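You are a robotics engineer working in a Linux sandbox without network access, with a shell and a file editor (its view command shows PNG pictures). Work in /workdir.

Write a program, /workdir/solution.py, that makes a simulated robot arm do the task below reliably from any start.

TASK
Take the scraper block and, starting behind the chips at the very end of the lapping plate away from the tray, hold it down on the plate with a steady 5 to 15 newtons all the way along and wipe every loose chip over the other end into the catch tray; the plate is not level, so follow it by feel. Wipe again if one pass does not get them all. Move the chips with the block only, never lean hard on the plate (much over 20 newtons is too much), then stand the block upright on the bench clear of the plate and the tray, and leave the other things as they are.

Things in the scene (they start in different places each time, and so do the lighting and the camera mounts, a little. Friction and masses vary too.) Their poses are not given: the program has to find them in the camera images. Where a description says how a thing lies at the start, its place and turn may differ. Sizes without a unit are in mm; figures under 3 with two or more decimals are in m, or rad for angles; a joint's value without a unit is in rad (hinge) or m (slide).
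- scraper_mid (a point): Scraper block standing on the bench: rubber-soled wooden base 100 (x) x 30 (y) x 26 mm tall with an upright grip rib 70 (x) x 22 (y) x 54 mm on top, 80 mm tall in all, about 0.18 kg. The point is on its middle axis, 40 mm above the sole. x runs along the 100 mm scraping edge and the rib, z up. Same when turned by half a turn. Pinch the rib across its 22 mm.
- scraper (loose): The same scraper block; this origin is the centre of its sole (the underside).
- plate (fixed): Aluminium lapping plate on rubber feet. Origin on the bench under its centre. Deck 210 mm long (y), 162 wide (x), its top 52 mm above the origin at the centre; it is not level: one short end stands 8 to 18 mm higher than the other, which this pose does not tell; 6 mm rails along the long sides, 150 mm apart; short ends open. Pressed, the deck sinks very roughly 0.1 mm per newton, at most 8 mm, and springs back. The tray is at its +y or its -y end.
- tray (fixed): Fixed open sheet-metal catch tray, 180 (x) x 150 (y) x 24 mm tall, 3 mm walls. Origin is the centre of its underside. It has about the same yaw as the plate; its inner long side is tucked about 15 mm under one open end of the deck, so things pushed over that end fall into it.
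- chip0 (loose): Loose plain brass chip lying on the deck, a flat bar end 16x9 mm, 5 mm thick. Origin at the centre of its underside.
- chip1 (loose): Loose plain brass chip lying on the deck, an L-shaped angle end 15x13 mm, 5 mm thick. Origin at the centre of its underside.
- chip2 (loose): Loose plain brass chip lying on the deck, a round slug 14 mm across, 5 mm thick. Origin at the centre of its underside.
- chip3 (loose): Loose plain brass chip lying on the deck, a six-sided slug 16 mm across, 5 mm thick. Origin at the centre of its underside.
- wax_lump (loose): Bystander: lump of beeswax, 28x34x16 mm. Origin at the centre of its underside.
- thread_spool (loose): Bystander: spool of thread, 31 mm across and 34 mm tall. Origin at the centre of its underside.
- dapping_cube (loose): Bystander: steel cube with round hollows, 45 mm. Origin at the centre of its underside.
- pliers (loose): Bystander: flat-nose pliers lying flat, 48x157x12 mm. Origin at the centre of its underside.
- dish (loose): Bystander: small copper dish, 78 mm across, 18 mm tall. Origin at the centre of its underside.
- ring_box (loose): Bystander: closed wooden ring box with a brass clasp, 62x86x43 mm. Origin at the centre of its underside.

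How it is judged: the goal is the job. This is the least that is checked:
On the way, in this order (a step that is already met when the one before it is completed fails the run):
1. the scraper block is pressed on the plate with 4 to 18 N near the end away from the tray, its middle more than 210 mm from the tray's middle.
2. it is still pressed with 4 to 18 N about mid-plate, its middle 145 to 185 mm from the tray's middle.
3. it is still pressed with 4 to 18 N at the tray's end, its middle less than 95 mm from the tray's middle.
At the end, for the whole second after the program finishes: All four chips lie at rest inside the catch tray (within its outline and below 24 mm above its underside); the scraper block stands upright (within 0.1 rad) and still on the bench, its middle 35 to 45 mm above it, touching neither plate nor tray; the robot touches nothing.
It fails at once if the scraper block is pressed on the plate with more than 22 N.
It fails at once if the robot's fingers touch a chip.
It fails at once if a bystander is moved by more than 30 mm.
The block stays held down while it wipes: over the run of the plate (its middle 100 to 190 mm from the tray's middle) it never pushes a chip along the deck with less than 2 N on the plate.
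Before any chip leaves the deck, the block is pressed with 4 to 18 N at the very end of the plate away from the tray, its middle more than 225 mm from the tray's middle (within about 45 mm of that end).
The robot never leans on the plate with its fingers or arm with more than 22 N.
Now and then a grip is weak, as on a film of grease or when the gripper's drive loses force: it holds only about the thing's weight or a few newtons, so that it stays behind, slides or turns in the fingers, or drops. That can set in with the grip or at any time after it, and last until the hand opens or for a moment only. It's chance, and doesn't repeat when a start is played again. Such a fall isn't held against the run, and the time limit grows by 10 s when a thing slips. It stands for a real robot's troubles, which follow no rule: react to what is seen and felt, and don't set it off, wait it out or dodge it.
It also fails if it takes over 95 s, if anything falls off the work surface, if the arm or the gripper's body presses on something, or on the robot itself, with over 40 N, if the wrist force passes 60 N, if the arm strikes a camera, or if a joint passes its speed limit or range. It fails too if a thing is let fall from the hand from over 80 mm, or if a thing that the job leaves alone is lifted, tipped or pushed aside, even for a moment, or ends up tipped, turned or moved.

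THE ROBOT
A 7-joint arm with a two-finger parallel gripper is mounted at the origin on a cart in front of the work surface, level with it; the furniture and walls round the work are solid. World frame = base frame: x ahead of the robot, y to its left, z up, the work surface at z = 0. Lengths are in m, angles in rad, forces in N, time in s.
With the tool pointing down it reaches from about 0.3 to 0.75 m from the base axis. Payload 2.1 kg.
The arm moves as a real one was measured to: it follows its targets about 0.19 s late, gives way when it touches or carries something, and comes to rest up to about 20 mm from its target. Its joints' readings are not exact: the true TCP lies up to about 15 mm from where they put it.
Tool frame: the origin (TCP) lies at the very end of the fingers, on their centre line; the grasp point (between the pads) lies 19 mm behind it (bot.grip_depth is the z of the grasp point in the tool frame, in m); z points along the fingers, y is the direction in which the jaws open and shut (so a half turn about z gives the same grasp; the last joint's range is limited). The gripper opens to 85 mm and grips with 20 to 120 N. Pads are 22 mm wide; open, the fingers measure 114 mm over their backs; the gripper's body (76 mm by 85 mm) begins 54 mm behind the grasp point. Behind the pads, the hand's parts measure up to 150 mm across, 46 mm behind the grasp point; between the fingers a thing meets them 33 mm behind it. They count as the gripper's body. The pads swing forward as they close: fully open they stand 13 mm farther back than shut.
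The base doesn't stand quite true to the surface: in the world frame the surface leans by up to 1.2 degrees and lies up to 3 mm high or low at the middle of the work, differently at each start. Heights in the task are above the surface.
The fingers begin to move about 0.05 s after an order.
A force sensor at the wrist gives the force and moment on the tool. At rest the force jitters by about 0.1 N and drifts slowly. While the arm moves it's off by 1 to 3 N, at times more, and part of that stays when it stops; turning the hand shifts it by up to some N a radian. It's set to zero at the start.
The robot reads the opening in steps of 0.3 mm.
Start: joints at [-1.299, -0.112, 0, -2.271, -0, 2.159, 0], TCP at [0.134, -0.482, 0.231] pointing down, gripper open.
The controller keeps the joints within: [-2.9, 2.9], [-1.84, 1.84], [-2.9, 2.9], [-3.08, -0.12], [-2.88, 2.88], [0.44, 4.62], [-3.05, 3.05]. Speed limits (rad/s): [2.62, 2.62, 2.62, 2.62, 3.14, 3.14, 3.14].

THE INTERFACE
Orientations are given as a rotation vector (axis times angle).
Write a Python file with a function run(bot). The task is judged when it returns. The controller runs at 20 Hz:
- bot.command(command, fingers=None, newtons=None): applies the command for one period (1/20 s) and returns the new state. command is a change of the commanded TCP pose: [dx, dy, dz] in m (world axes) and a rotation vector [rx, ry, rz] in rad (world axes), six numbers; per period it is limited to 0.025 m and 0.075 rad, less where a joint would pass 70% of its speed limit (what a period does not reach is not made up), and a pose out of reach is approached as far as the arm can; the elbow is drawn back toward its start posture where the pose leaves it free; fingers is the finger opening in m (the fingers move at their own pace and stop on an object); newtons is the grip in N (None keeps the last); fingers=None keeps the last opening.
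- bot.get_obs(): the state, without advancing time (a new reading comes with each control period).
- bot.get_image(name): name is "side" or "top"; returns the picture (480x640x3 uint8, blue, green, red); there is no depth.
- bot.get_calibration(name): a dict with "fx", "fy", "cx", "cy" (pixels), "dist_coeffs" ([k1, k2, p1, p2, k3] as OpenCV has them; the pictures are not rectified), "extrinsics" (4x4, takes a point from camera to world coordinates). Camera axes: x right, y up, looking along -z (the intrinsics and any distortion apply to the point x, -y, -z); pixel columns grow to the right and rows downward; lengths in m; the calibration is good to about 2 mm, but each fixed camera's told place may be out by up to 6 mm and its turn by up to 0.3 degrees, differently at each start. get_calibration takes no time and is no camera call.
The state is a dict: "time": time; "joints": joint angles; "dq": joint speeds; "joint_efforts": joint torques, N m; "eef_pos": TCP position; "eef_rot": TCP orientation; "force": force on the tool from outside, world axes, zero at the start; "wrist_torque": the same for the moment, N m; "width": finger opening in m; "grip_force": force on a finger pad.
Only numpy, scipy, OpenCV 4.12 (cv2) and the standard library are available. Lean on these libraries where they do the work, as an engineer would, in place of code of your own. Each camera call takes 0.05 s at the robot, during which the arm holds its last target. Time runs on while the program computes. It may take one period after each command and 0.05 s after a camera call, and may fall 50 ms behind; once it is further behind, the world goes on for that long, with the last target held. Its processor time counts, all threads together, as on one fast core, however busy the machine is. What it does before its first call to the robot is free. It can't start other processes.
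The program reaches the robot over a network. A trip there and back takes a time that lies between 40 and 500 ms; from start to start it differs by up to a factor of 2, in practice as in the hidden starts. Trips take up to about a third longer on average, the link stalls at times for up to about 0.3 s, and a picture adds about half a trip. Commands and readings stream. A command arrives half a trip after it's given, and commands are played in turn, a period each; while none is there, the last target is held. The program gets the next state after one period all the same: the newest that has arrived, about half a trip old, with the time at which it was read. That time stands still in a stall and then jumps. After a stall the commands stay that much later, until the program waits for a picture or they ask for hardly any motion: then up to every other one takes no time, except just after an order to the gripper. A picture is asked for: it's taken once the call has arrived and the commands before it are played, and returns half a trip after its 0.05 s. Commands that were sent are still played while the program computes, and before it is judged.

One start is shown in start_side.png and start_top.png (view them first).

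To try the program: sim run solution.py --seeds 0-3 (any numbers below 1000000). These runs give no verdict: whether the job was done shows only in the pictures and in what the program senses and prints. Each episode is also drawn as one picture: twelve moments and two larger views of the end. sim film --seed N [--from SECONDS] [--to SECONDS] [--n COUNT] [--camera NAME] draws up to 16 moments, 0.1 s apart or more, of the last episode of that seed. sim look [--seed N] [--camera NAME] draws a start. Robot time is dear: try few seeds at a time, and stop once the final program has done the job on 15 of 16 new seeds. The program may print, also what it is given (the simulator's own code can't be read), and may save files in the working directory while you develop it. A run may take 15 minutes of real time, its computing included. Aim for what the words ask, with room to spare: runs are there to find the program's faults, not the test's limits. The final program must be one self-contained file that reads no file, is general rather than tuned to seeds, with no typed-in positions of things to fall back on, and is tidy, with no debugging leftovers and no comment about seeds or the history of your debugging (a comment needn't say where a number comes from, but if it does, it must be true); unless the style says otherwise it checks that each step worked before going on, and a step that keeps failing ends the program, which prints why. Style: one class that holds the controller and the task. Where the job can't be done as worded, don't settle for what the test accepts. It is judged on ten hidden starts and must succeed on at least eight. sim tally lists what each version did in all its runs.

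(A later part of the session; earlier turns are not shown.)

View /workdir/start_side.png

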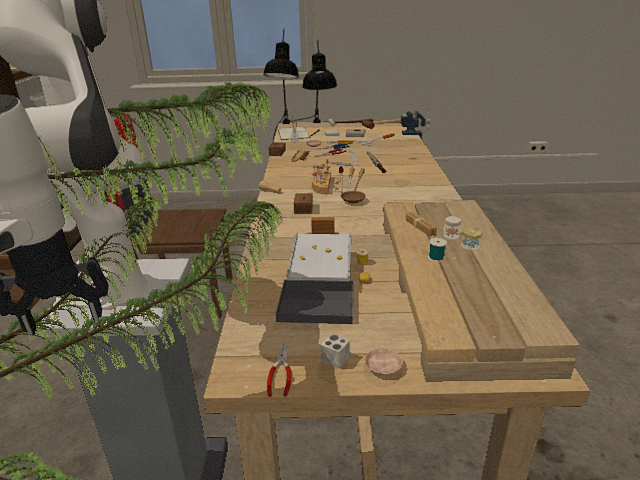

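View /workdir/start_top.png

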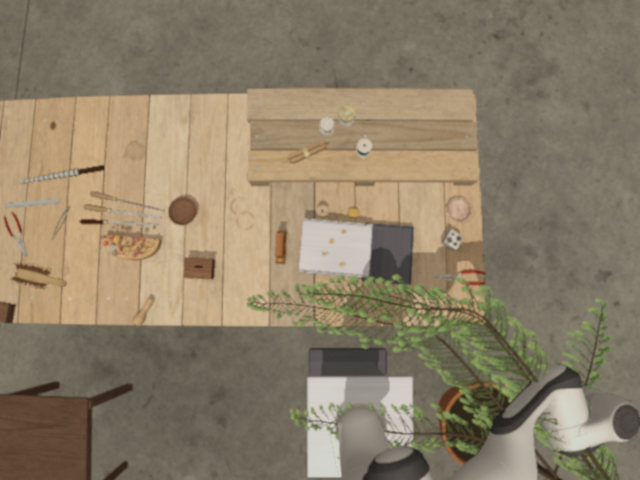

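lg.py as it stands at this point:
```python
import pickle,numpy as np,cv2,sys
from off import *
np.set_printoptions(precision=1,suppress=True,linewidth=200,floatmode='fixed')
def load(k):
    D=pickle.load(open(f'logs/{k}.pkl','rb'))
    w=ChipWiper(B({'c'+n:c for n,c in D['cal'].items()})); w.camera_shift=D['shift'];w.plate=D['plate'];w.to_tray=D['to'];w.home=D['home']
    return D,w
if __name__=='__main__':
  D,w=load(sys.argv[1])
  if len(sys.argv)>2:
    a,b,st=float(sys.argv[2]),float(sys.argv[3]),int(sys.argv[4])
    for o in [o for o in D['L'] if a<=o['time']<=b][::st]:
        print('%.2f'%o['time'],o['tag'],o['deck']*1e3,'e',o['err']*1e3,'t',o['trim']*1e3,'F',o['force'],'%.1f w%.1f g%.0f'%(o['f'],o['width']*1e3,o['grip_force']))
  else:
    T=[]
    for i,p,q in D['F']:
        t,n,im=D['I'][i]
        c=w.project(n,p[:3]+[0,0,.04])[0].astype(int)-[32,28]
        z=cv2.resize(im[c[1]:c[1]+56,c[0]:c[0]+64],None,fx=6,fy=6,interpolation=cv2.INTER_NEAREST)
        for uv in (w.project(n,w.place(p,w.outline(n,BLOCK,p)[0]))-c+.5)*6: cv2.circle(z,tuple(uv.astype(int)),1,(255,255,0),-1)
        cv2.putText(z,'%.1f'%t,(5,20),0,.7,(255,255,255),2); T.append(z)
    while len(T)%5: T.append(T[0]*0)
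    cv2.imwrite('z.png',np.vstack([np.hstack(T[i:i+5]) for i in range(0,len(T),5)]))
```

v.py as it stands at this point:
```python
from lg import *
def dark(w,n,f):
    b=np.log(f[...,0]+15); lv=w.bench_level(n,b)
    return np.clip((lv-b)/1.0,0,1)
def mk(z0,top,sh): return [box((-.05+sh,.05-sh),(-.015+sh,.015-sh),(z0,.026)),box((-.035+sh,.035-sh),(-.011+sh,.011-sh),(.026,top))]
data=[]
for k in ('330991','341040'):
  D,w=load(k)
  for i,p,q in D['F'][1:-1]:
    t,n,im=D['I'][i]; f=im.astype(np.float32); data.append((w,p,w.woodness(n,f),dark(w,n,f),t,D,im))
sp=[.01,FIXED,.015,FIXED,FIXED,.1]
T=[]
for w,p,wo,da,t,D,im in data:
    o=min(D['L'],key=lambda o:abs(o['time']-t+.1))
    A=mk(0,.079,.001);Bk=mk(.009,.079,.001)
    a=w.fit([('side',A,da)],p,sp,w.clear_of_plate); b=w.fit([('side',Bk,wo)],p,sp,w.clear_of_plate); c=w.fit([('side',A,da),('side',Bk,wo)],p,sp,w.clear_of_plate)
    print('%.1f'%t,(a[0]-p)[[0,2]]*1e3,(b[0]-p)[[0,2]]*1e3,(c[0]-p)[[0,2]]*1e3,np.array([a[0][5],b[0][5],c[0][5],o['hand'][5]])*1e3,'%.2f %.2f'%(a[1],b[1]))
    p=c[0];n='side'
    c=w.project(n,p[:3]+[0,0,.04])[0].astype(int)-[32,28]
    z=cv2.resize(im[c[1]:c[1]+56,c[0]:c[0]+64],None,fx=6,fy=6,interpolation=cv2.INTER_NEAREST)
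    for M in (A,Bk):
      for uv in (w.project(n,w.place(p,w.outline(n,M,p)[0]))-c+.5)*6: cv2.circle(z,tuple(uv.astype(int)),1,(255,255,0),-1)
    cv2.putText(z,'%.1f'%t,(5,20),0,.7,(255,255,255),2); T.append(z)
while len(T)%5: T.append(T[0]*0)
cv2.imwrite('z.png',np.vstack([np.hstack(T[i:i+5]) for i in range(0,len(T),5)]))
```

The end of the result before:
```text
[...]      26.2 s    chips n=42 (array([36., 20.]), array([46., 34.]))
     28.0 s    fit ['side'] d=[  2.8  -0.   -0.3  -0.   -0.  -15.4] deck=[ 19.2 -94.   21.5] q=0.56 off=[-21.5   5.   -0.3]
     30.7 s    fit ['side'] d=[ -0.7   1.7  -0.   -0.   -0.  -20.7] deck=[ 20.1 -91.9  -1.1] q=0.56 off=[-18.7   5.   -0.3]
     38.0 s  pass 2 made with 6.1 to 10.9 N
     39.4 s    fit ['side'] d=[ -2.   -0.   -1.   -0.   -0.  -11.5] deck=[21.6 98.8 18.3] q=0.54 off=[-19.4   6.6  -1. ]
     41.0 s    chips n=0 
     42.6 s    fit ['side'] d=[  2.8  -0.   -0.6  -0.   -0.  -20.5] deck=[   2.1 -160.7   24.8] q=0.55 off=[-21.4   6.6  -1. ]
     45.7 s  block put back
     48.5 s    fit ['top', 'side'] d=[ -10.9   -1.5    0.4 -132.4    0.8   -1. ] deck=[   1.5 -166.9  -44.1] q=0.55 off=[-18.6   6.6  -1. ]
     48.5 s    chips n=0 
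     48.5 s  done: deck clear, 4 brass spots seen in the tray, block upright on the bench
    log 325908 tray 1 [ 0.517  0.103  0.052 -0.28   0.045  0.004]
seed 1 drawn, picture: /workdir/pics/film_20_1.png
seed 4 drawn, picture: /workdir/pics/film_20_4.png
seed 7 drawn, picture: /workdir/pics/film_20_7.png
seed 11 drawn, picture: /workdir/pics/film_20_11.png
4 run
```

```bash
cd /workdir; cat > ends.py <<'E'
import cv2,sys,numpy as np,glob
T=[]
for f in sorted(glob.glob(f'pics/film_{sys.argv[1]}_*.png')):
    im=cv2.imread(f)[675:]
    a=cv2.resize(im[140:290,200:420],None,fx=2.6,fy=2.6,interpolation=cv2.INTER_CUBIC); b=cv2.resize(im[170:320,820:970],None,fx=2.6,fy=2.6,interpolation=cv2.INTER_CUBIC)
    z=np.hstack([a,b]); cv2.putText(z,f[10:-4],(5,25),0,.9,(255,255,255),2); T.append(z)
if len(T)%2: T.append(T[0]*0)
cv2.imwrite('e.png',np.vstack([np.hstack(T[i:i+2]) for i in range(0,len(T),2)]))
E
python3 ends.py 20; python3 lg.py 347268
```

View /workdir/e.png

View /workdir/z.png

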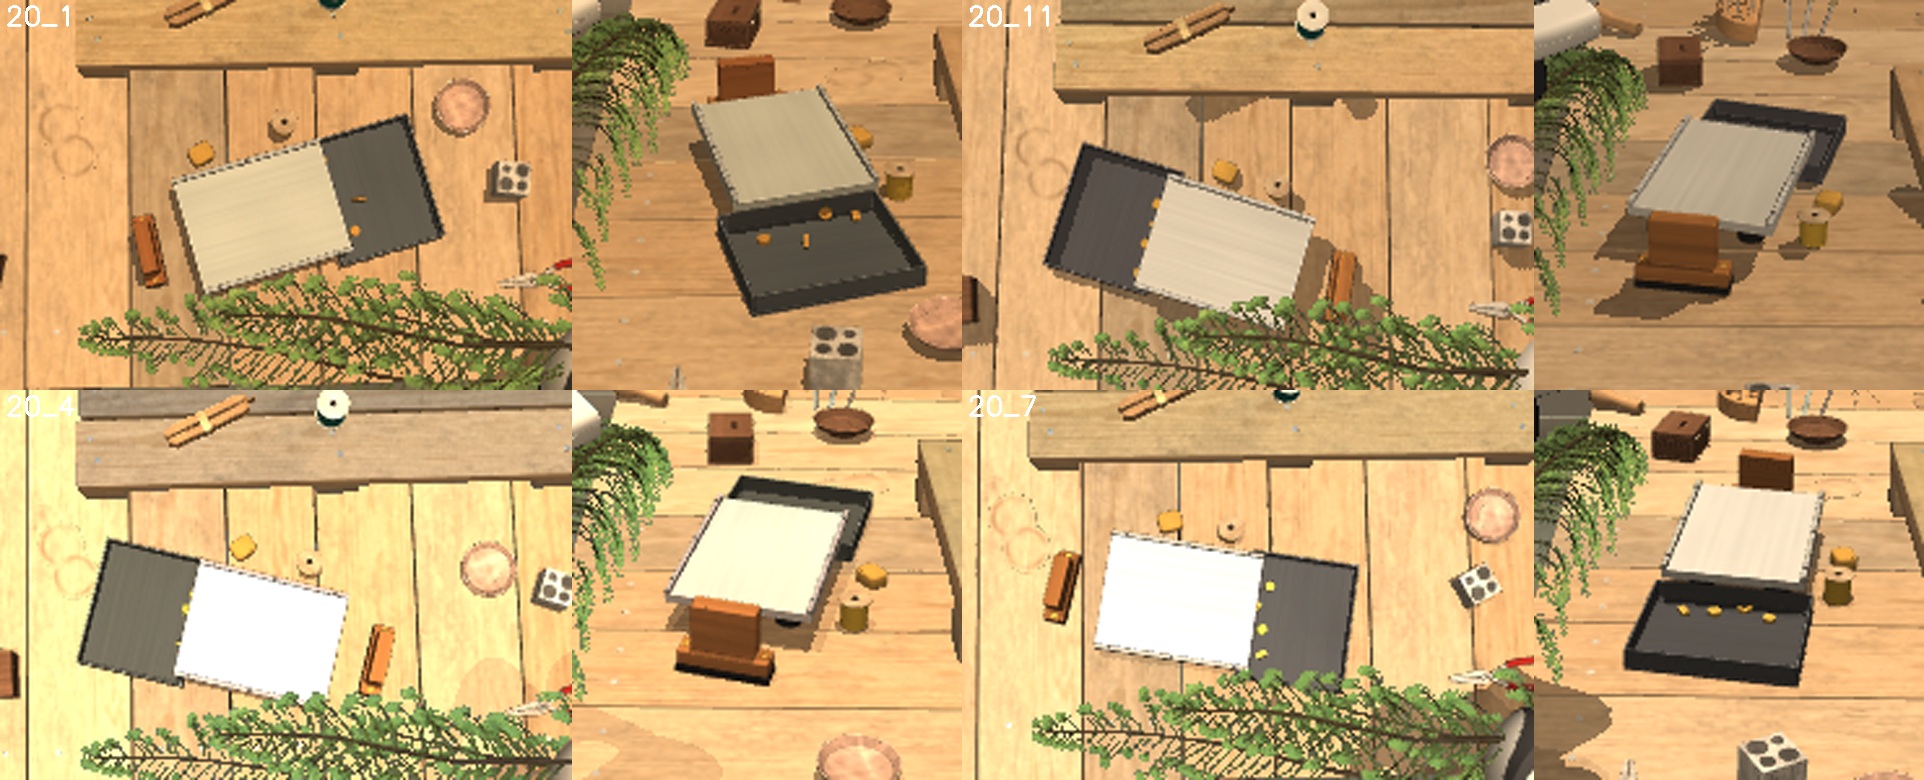

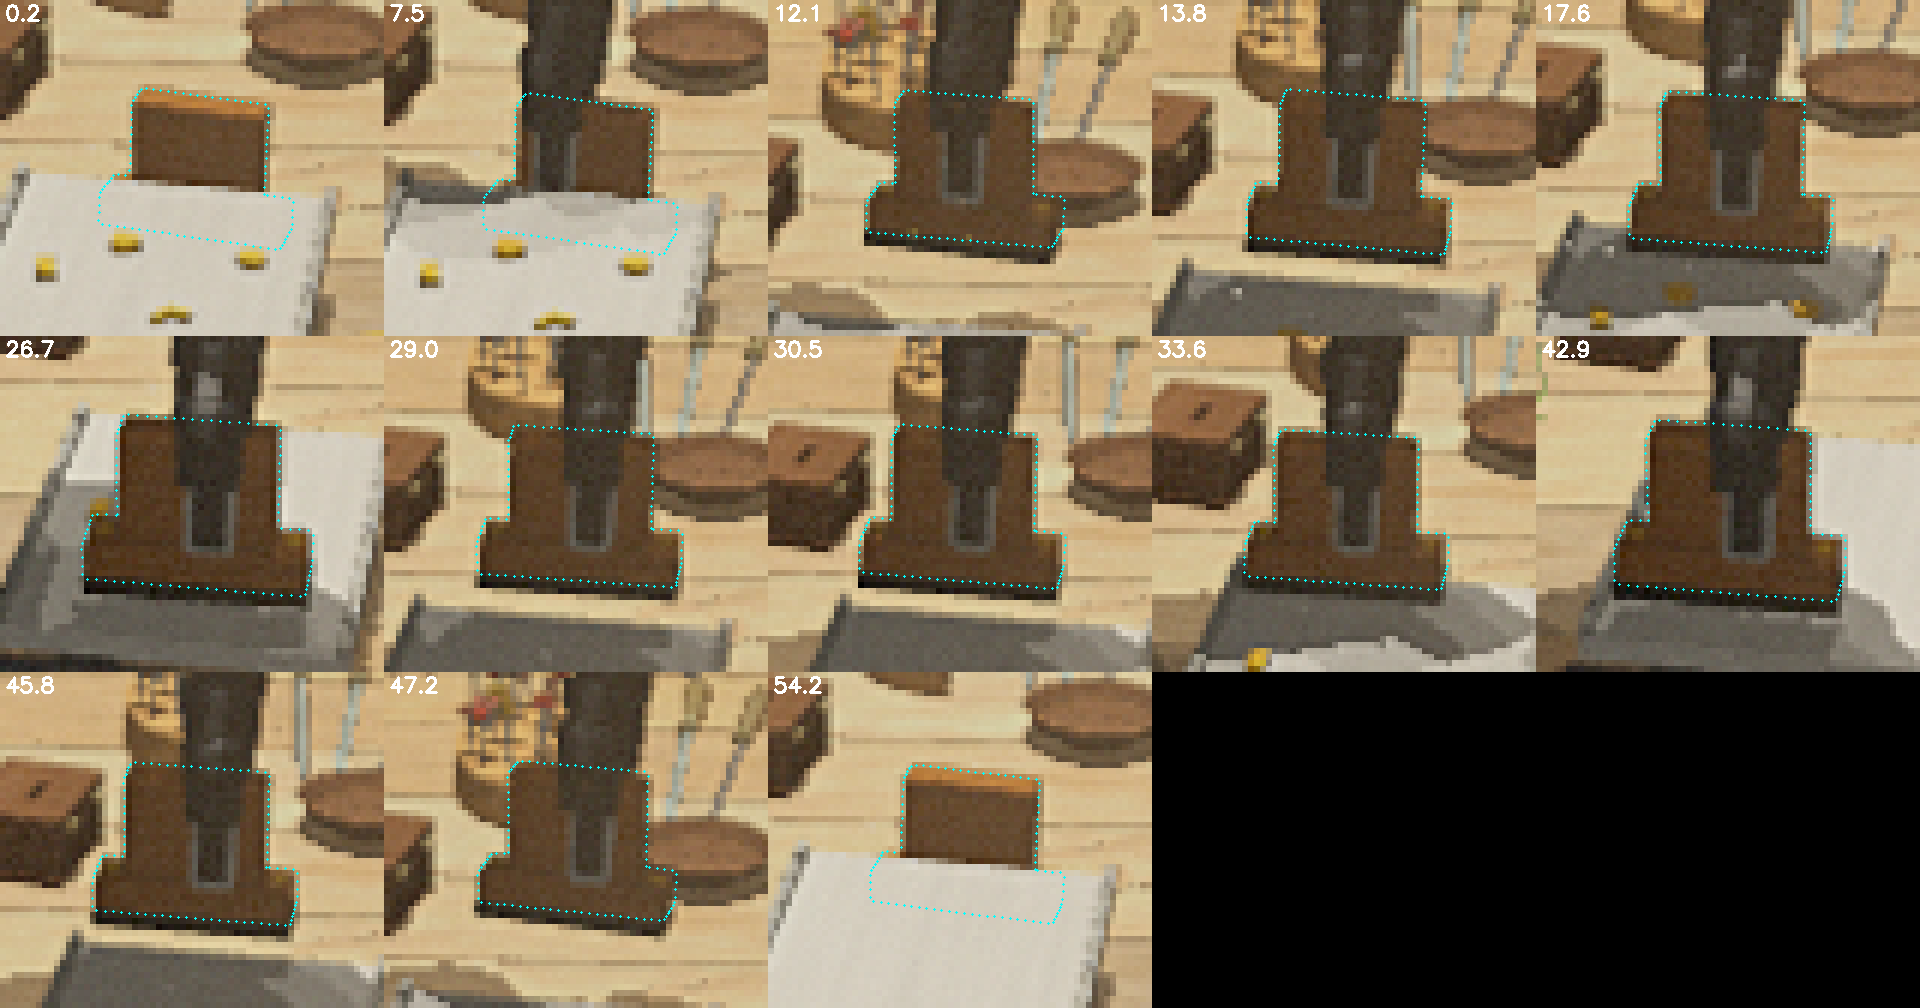

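```bash
cd /workdir; cat > v.py <<'E'
from lg import *
import glob
np.set_printoptions(precision=2)
for f in sorted(glob.glob('logs/*.pkl')):
  D,w=load(f[5:-4]); print(f)
  g=[(o['time'],o['tag'],o['grip_force']) for o in D['L'] if o['tag'].split('/')[0] in('lift','land','stroke','go_to_far_end','work','wipe') and 'grip' not in o['tag'] and o['grip_force']<60]
  print('  weak',g[:1],g[-1:],len(g))
  out=[]
  for i,p,q in D['F']:
    t,n,im=D['I'][i]; f=im.astype(np.float32); b,gr,r=f.transpose(2,0,1)
    ratio=(r-gr)/(r+gr+20); be=w.bench_level(n,ratio)
    pts=np.array([[(x,-.011,z) for x in np.linspace(-.032,.032,17)] for z in np.linspace(.03,.075,8)])
    v=w.rectify(n,ratio,pts,lambda a:w.place(p,a))
    out.append(np.percentile(v,75)-be)
  print('  span',np.array(out))
  for i,p,q in D['F'][:4]:
    t,n,im=D['I'][i]; f=im.astype(np.float32)
    y=w.yellowness(f); pl=w.rectify(n,y,w.grid((-.07,.07),(-.06,.09),0,.002),w.from_deck)
    sm=cv2.blur(pl,(3,3)); lab,k=ndimage.label(sm>np.median(pl)+.25)
    print('   %.1f bench %.2f deck %.2f'%(t,w.bench_level(n,y),np.median(pl)),[(round(float(sm[lab==j].max()),2),int((lab==j).sum())) for j in range(1,k+1)])
E
OMP_NUM_THREADS=1 python3 v.py
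```

```text
logs/325908.pkl
  weak [] [] 0
  span [0.08 0.09 0.09 0.08 0.08 0.09 0.08 0.09 0.08 0.08 0.08]
   0.2 bench 0.40 deck 0.14 [(0.96, 63), (1.22, 58), (1.13, 68), (1.14, 73)]
   5.8 bench 0.39 deck 0.14 [(0.96, 64), (1.14, 58), (1.14, 73)]
   10.6 bench 0.40 deck 0.15 [(0.8, 208), (0.89, 486), (1.0, 63), (1.26, 73)]
   12.4 bench 0.41 deck 0.19 [(1.02, 1759), (1.17, 65)]
logs/330991.pkl
  weak [(9.1917, 'lift/move', 37.85701632499695)] [(9.5917, 'lift/move', 22.96005070209503)] 9
  span [0.13 0.13 0.12 0.12 0.12 0.13 0.12 0.12 0.12 0.12 0.12 0.12 0.12 0.13]
   0.2 bench 0.38 deck 0.11 [(1.65, 77), (1.62, 70), (1.8, 74), (1.46, 64)]
   5.9 bench 0.38 deck 0.11 [(0.82, 21), (1.87, 74), (1.46, 64)]
   11.4 bench 0.39 deck 0.11 [(1.21, 560), (1.46, 424), (1.31, 66)]
   12.8 bench 0.38 deck 0.17 [(1.41, 2250), (1.32, 60)]
logs/341040.pkl
  weak [] [] 0
  span [0.13 0.13 0.13 0.13 0.13 0.12 0.13 0.13 0.13 0.12 0.13 0.13 0.13]
   0.3 bench 0.37 deck 0.10 [(1.69, 73), (1.72, 72), (1.81, 81), (1.46, 66)]
   7.2 bench 0.36 deck 0.12 [(1.55, 77), (1.5, 74), (1.47, 82), (1.24, 69)]
   12.5 bench 0.36 deck 0.12 [(1.45, 76), (1.4, 72), (1.5, 81), (1.23, 70)]
   14.2 bench 0.36 deck 0.11 [(1.25, 78), (1.67, 70), (1.57, 79), (1.45, 63)]
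logs/347268.pkl
  weak [(10.85, 'lift/move', 53.96832883358002)] [(47.0917, 'work/settle', 52.451581122586504)] 671
  span [0.08 0.07 0.07 0.08 0.08 0.10 0.08 0.09 0.09 0.11 0.09 0.07 0.08]
   0.2 bench 0.34 deck 0.09 [(1.38, 81), (1.19, 68), (1.21, 57), (1.23, 65)]
   7.5 bench 0.34 deck 0.09 [(1.35, 81), (1.19, 69), (1.3, 59), (1.45, 65)]
   12.1 bench 0.34 deck 0.09 [(1.4, 81), (1.21, 71), (1.24, 58), (1.17, 65)]
   13.8 bench 0.34 deck 0.09 [(0.93, 93), (1.16, 82), (1.19, 69), (1.4, 66)]
logs/380394.pkl
  weak [] [] 0
  span [0.11 0.11 0.11 0.11 0.10 0.11 0.11 0.11 0.11 0.11 0.10]
   0.2 bench 0.40 deck 0.07 [(1.31, 77), (1.43, 69), (1.37, 61), (1.29, 71)]
   6.7 bench 0.40 deck 0.07 [(0.35, 5), (0.38, 7), (1.48, 80), (0.33, 1), (1.17, 62), (1.24, 72), (0.35, 4), (0.39, 5)]
   10.9 bench 0.41 deck 0.14 [(0.92, 266), (0.8, 426), (1.47, 73), (0.39, 1), (1.3, 63)]
   13.1 bench 0.41 deck 0.27 [(1.29, 1944), (1.35, 53)]
logs/385604.pkl
  weak [] [] 0
  span [0.16 0.16 0.16 0.15 0.15 0.15 0.15 0.15 0.15 0.15 0.15 0.15 0.16]
   0.3 bench 0.45 deck 0.18 [(1.84, 86), (1.74, 62), (1.81, 74)]
   7.4 bench 0.45 deck 0.18 [(1.89, 83), (1.68, 60), (1.71, 73)]
   12.1 bench 0.45 deck 0.18 [(1.67, 83), (1.63, 62), (1.78, 73)]
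   13.6 bench 0.45 deck 0.18 [(1.86, 85), (1.41, 61), (1.95, 73)]
```

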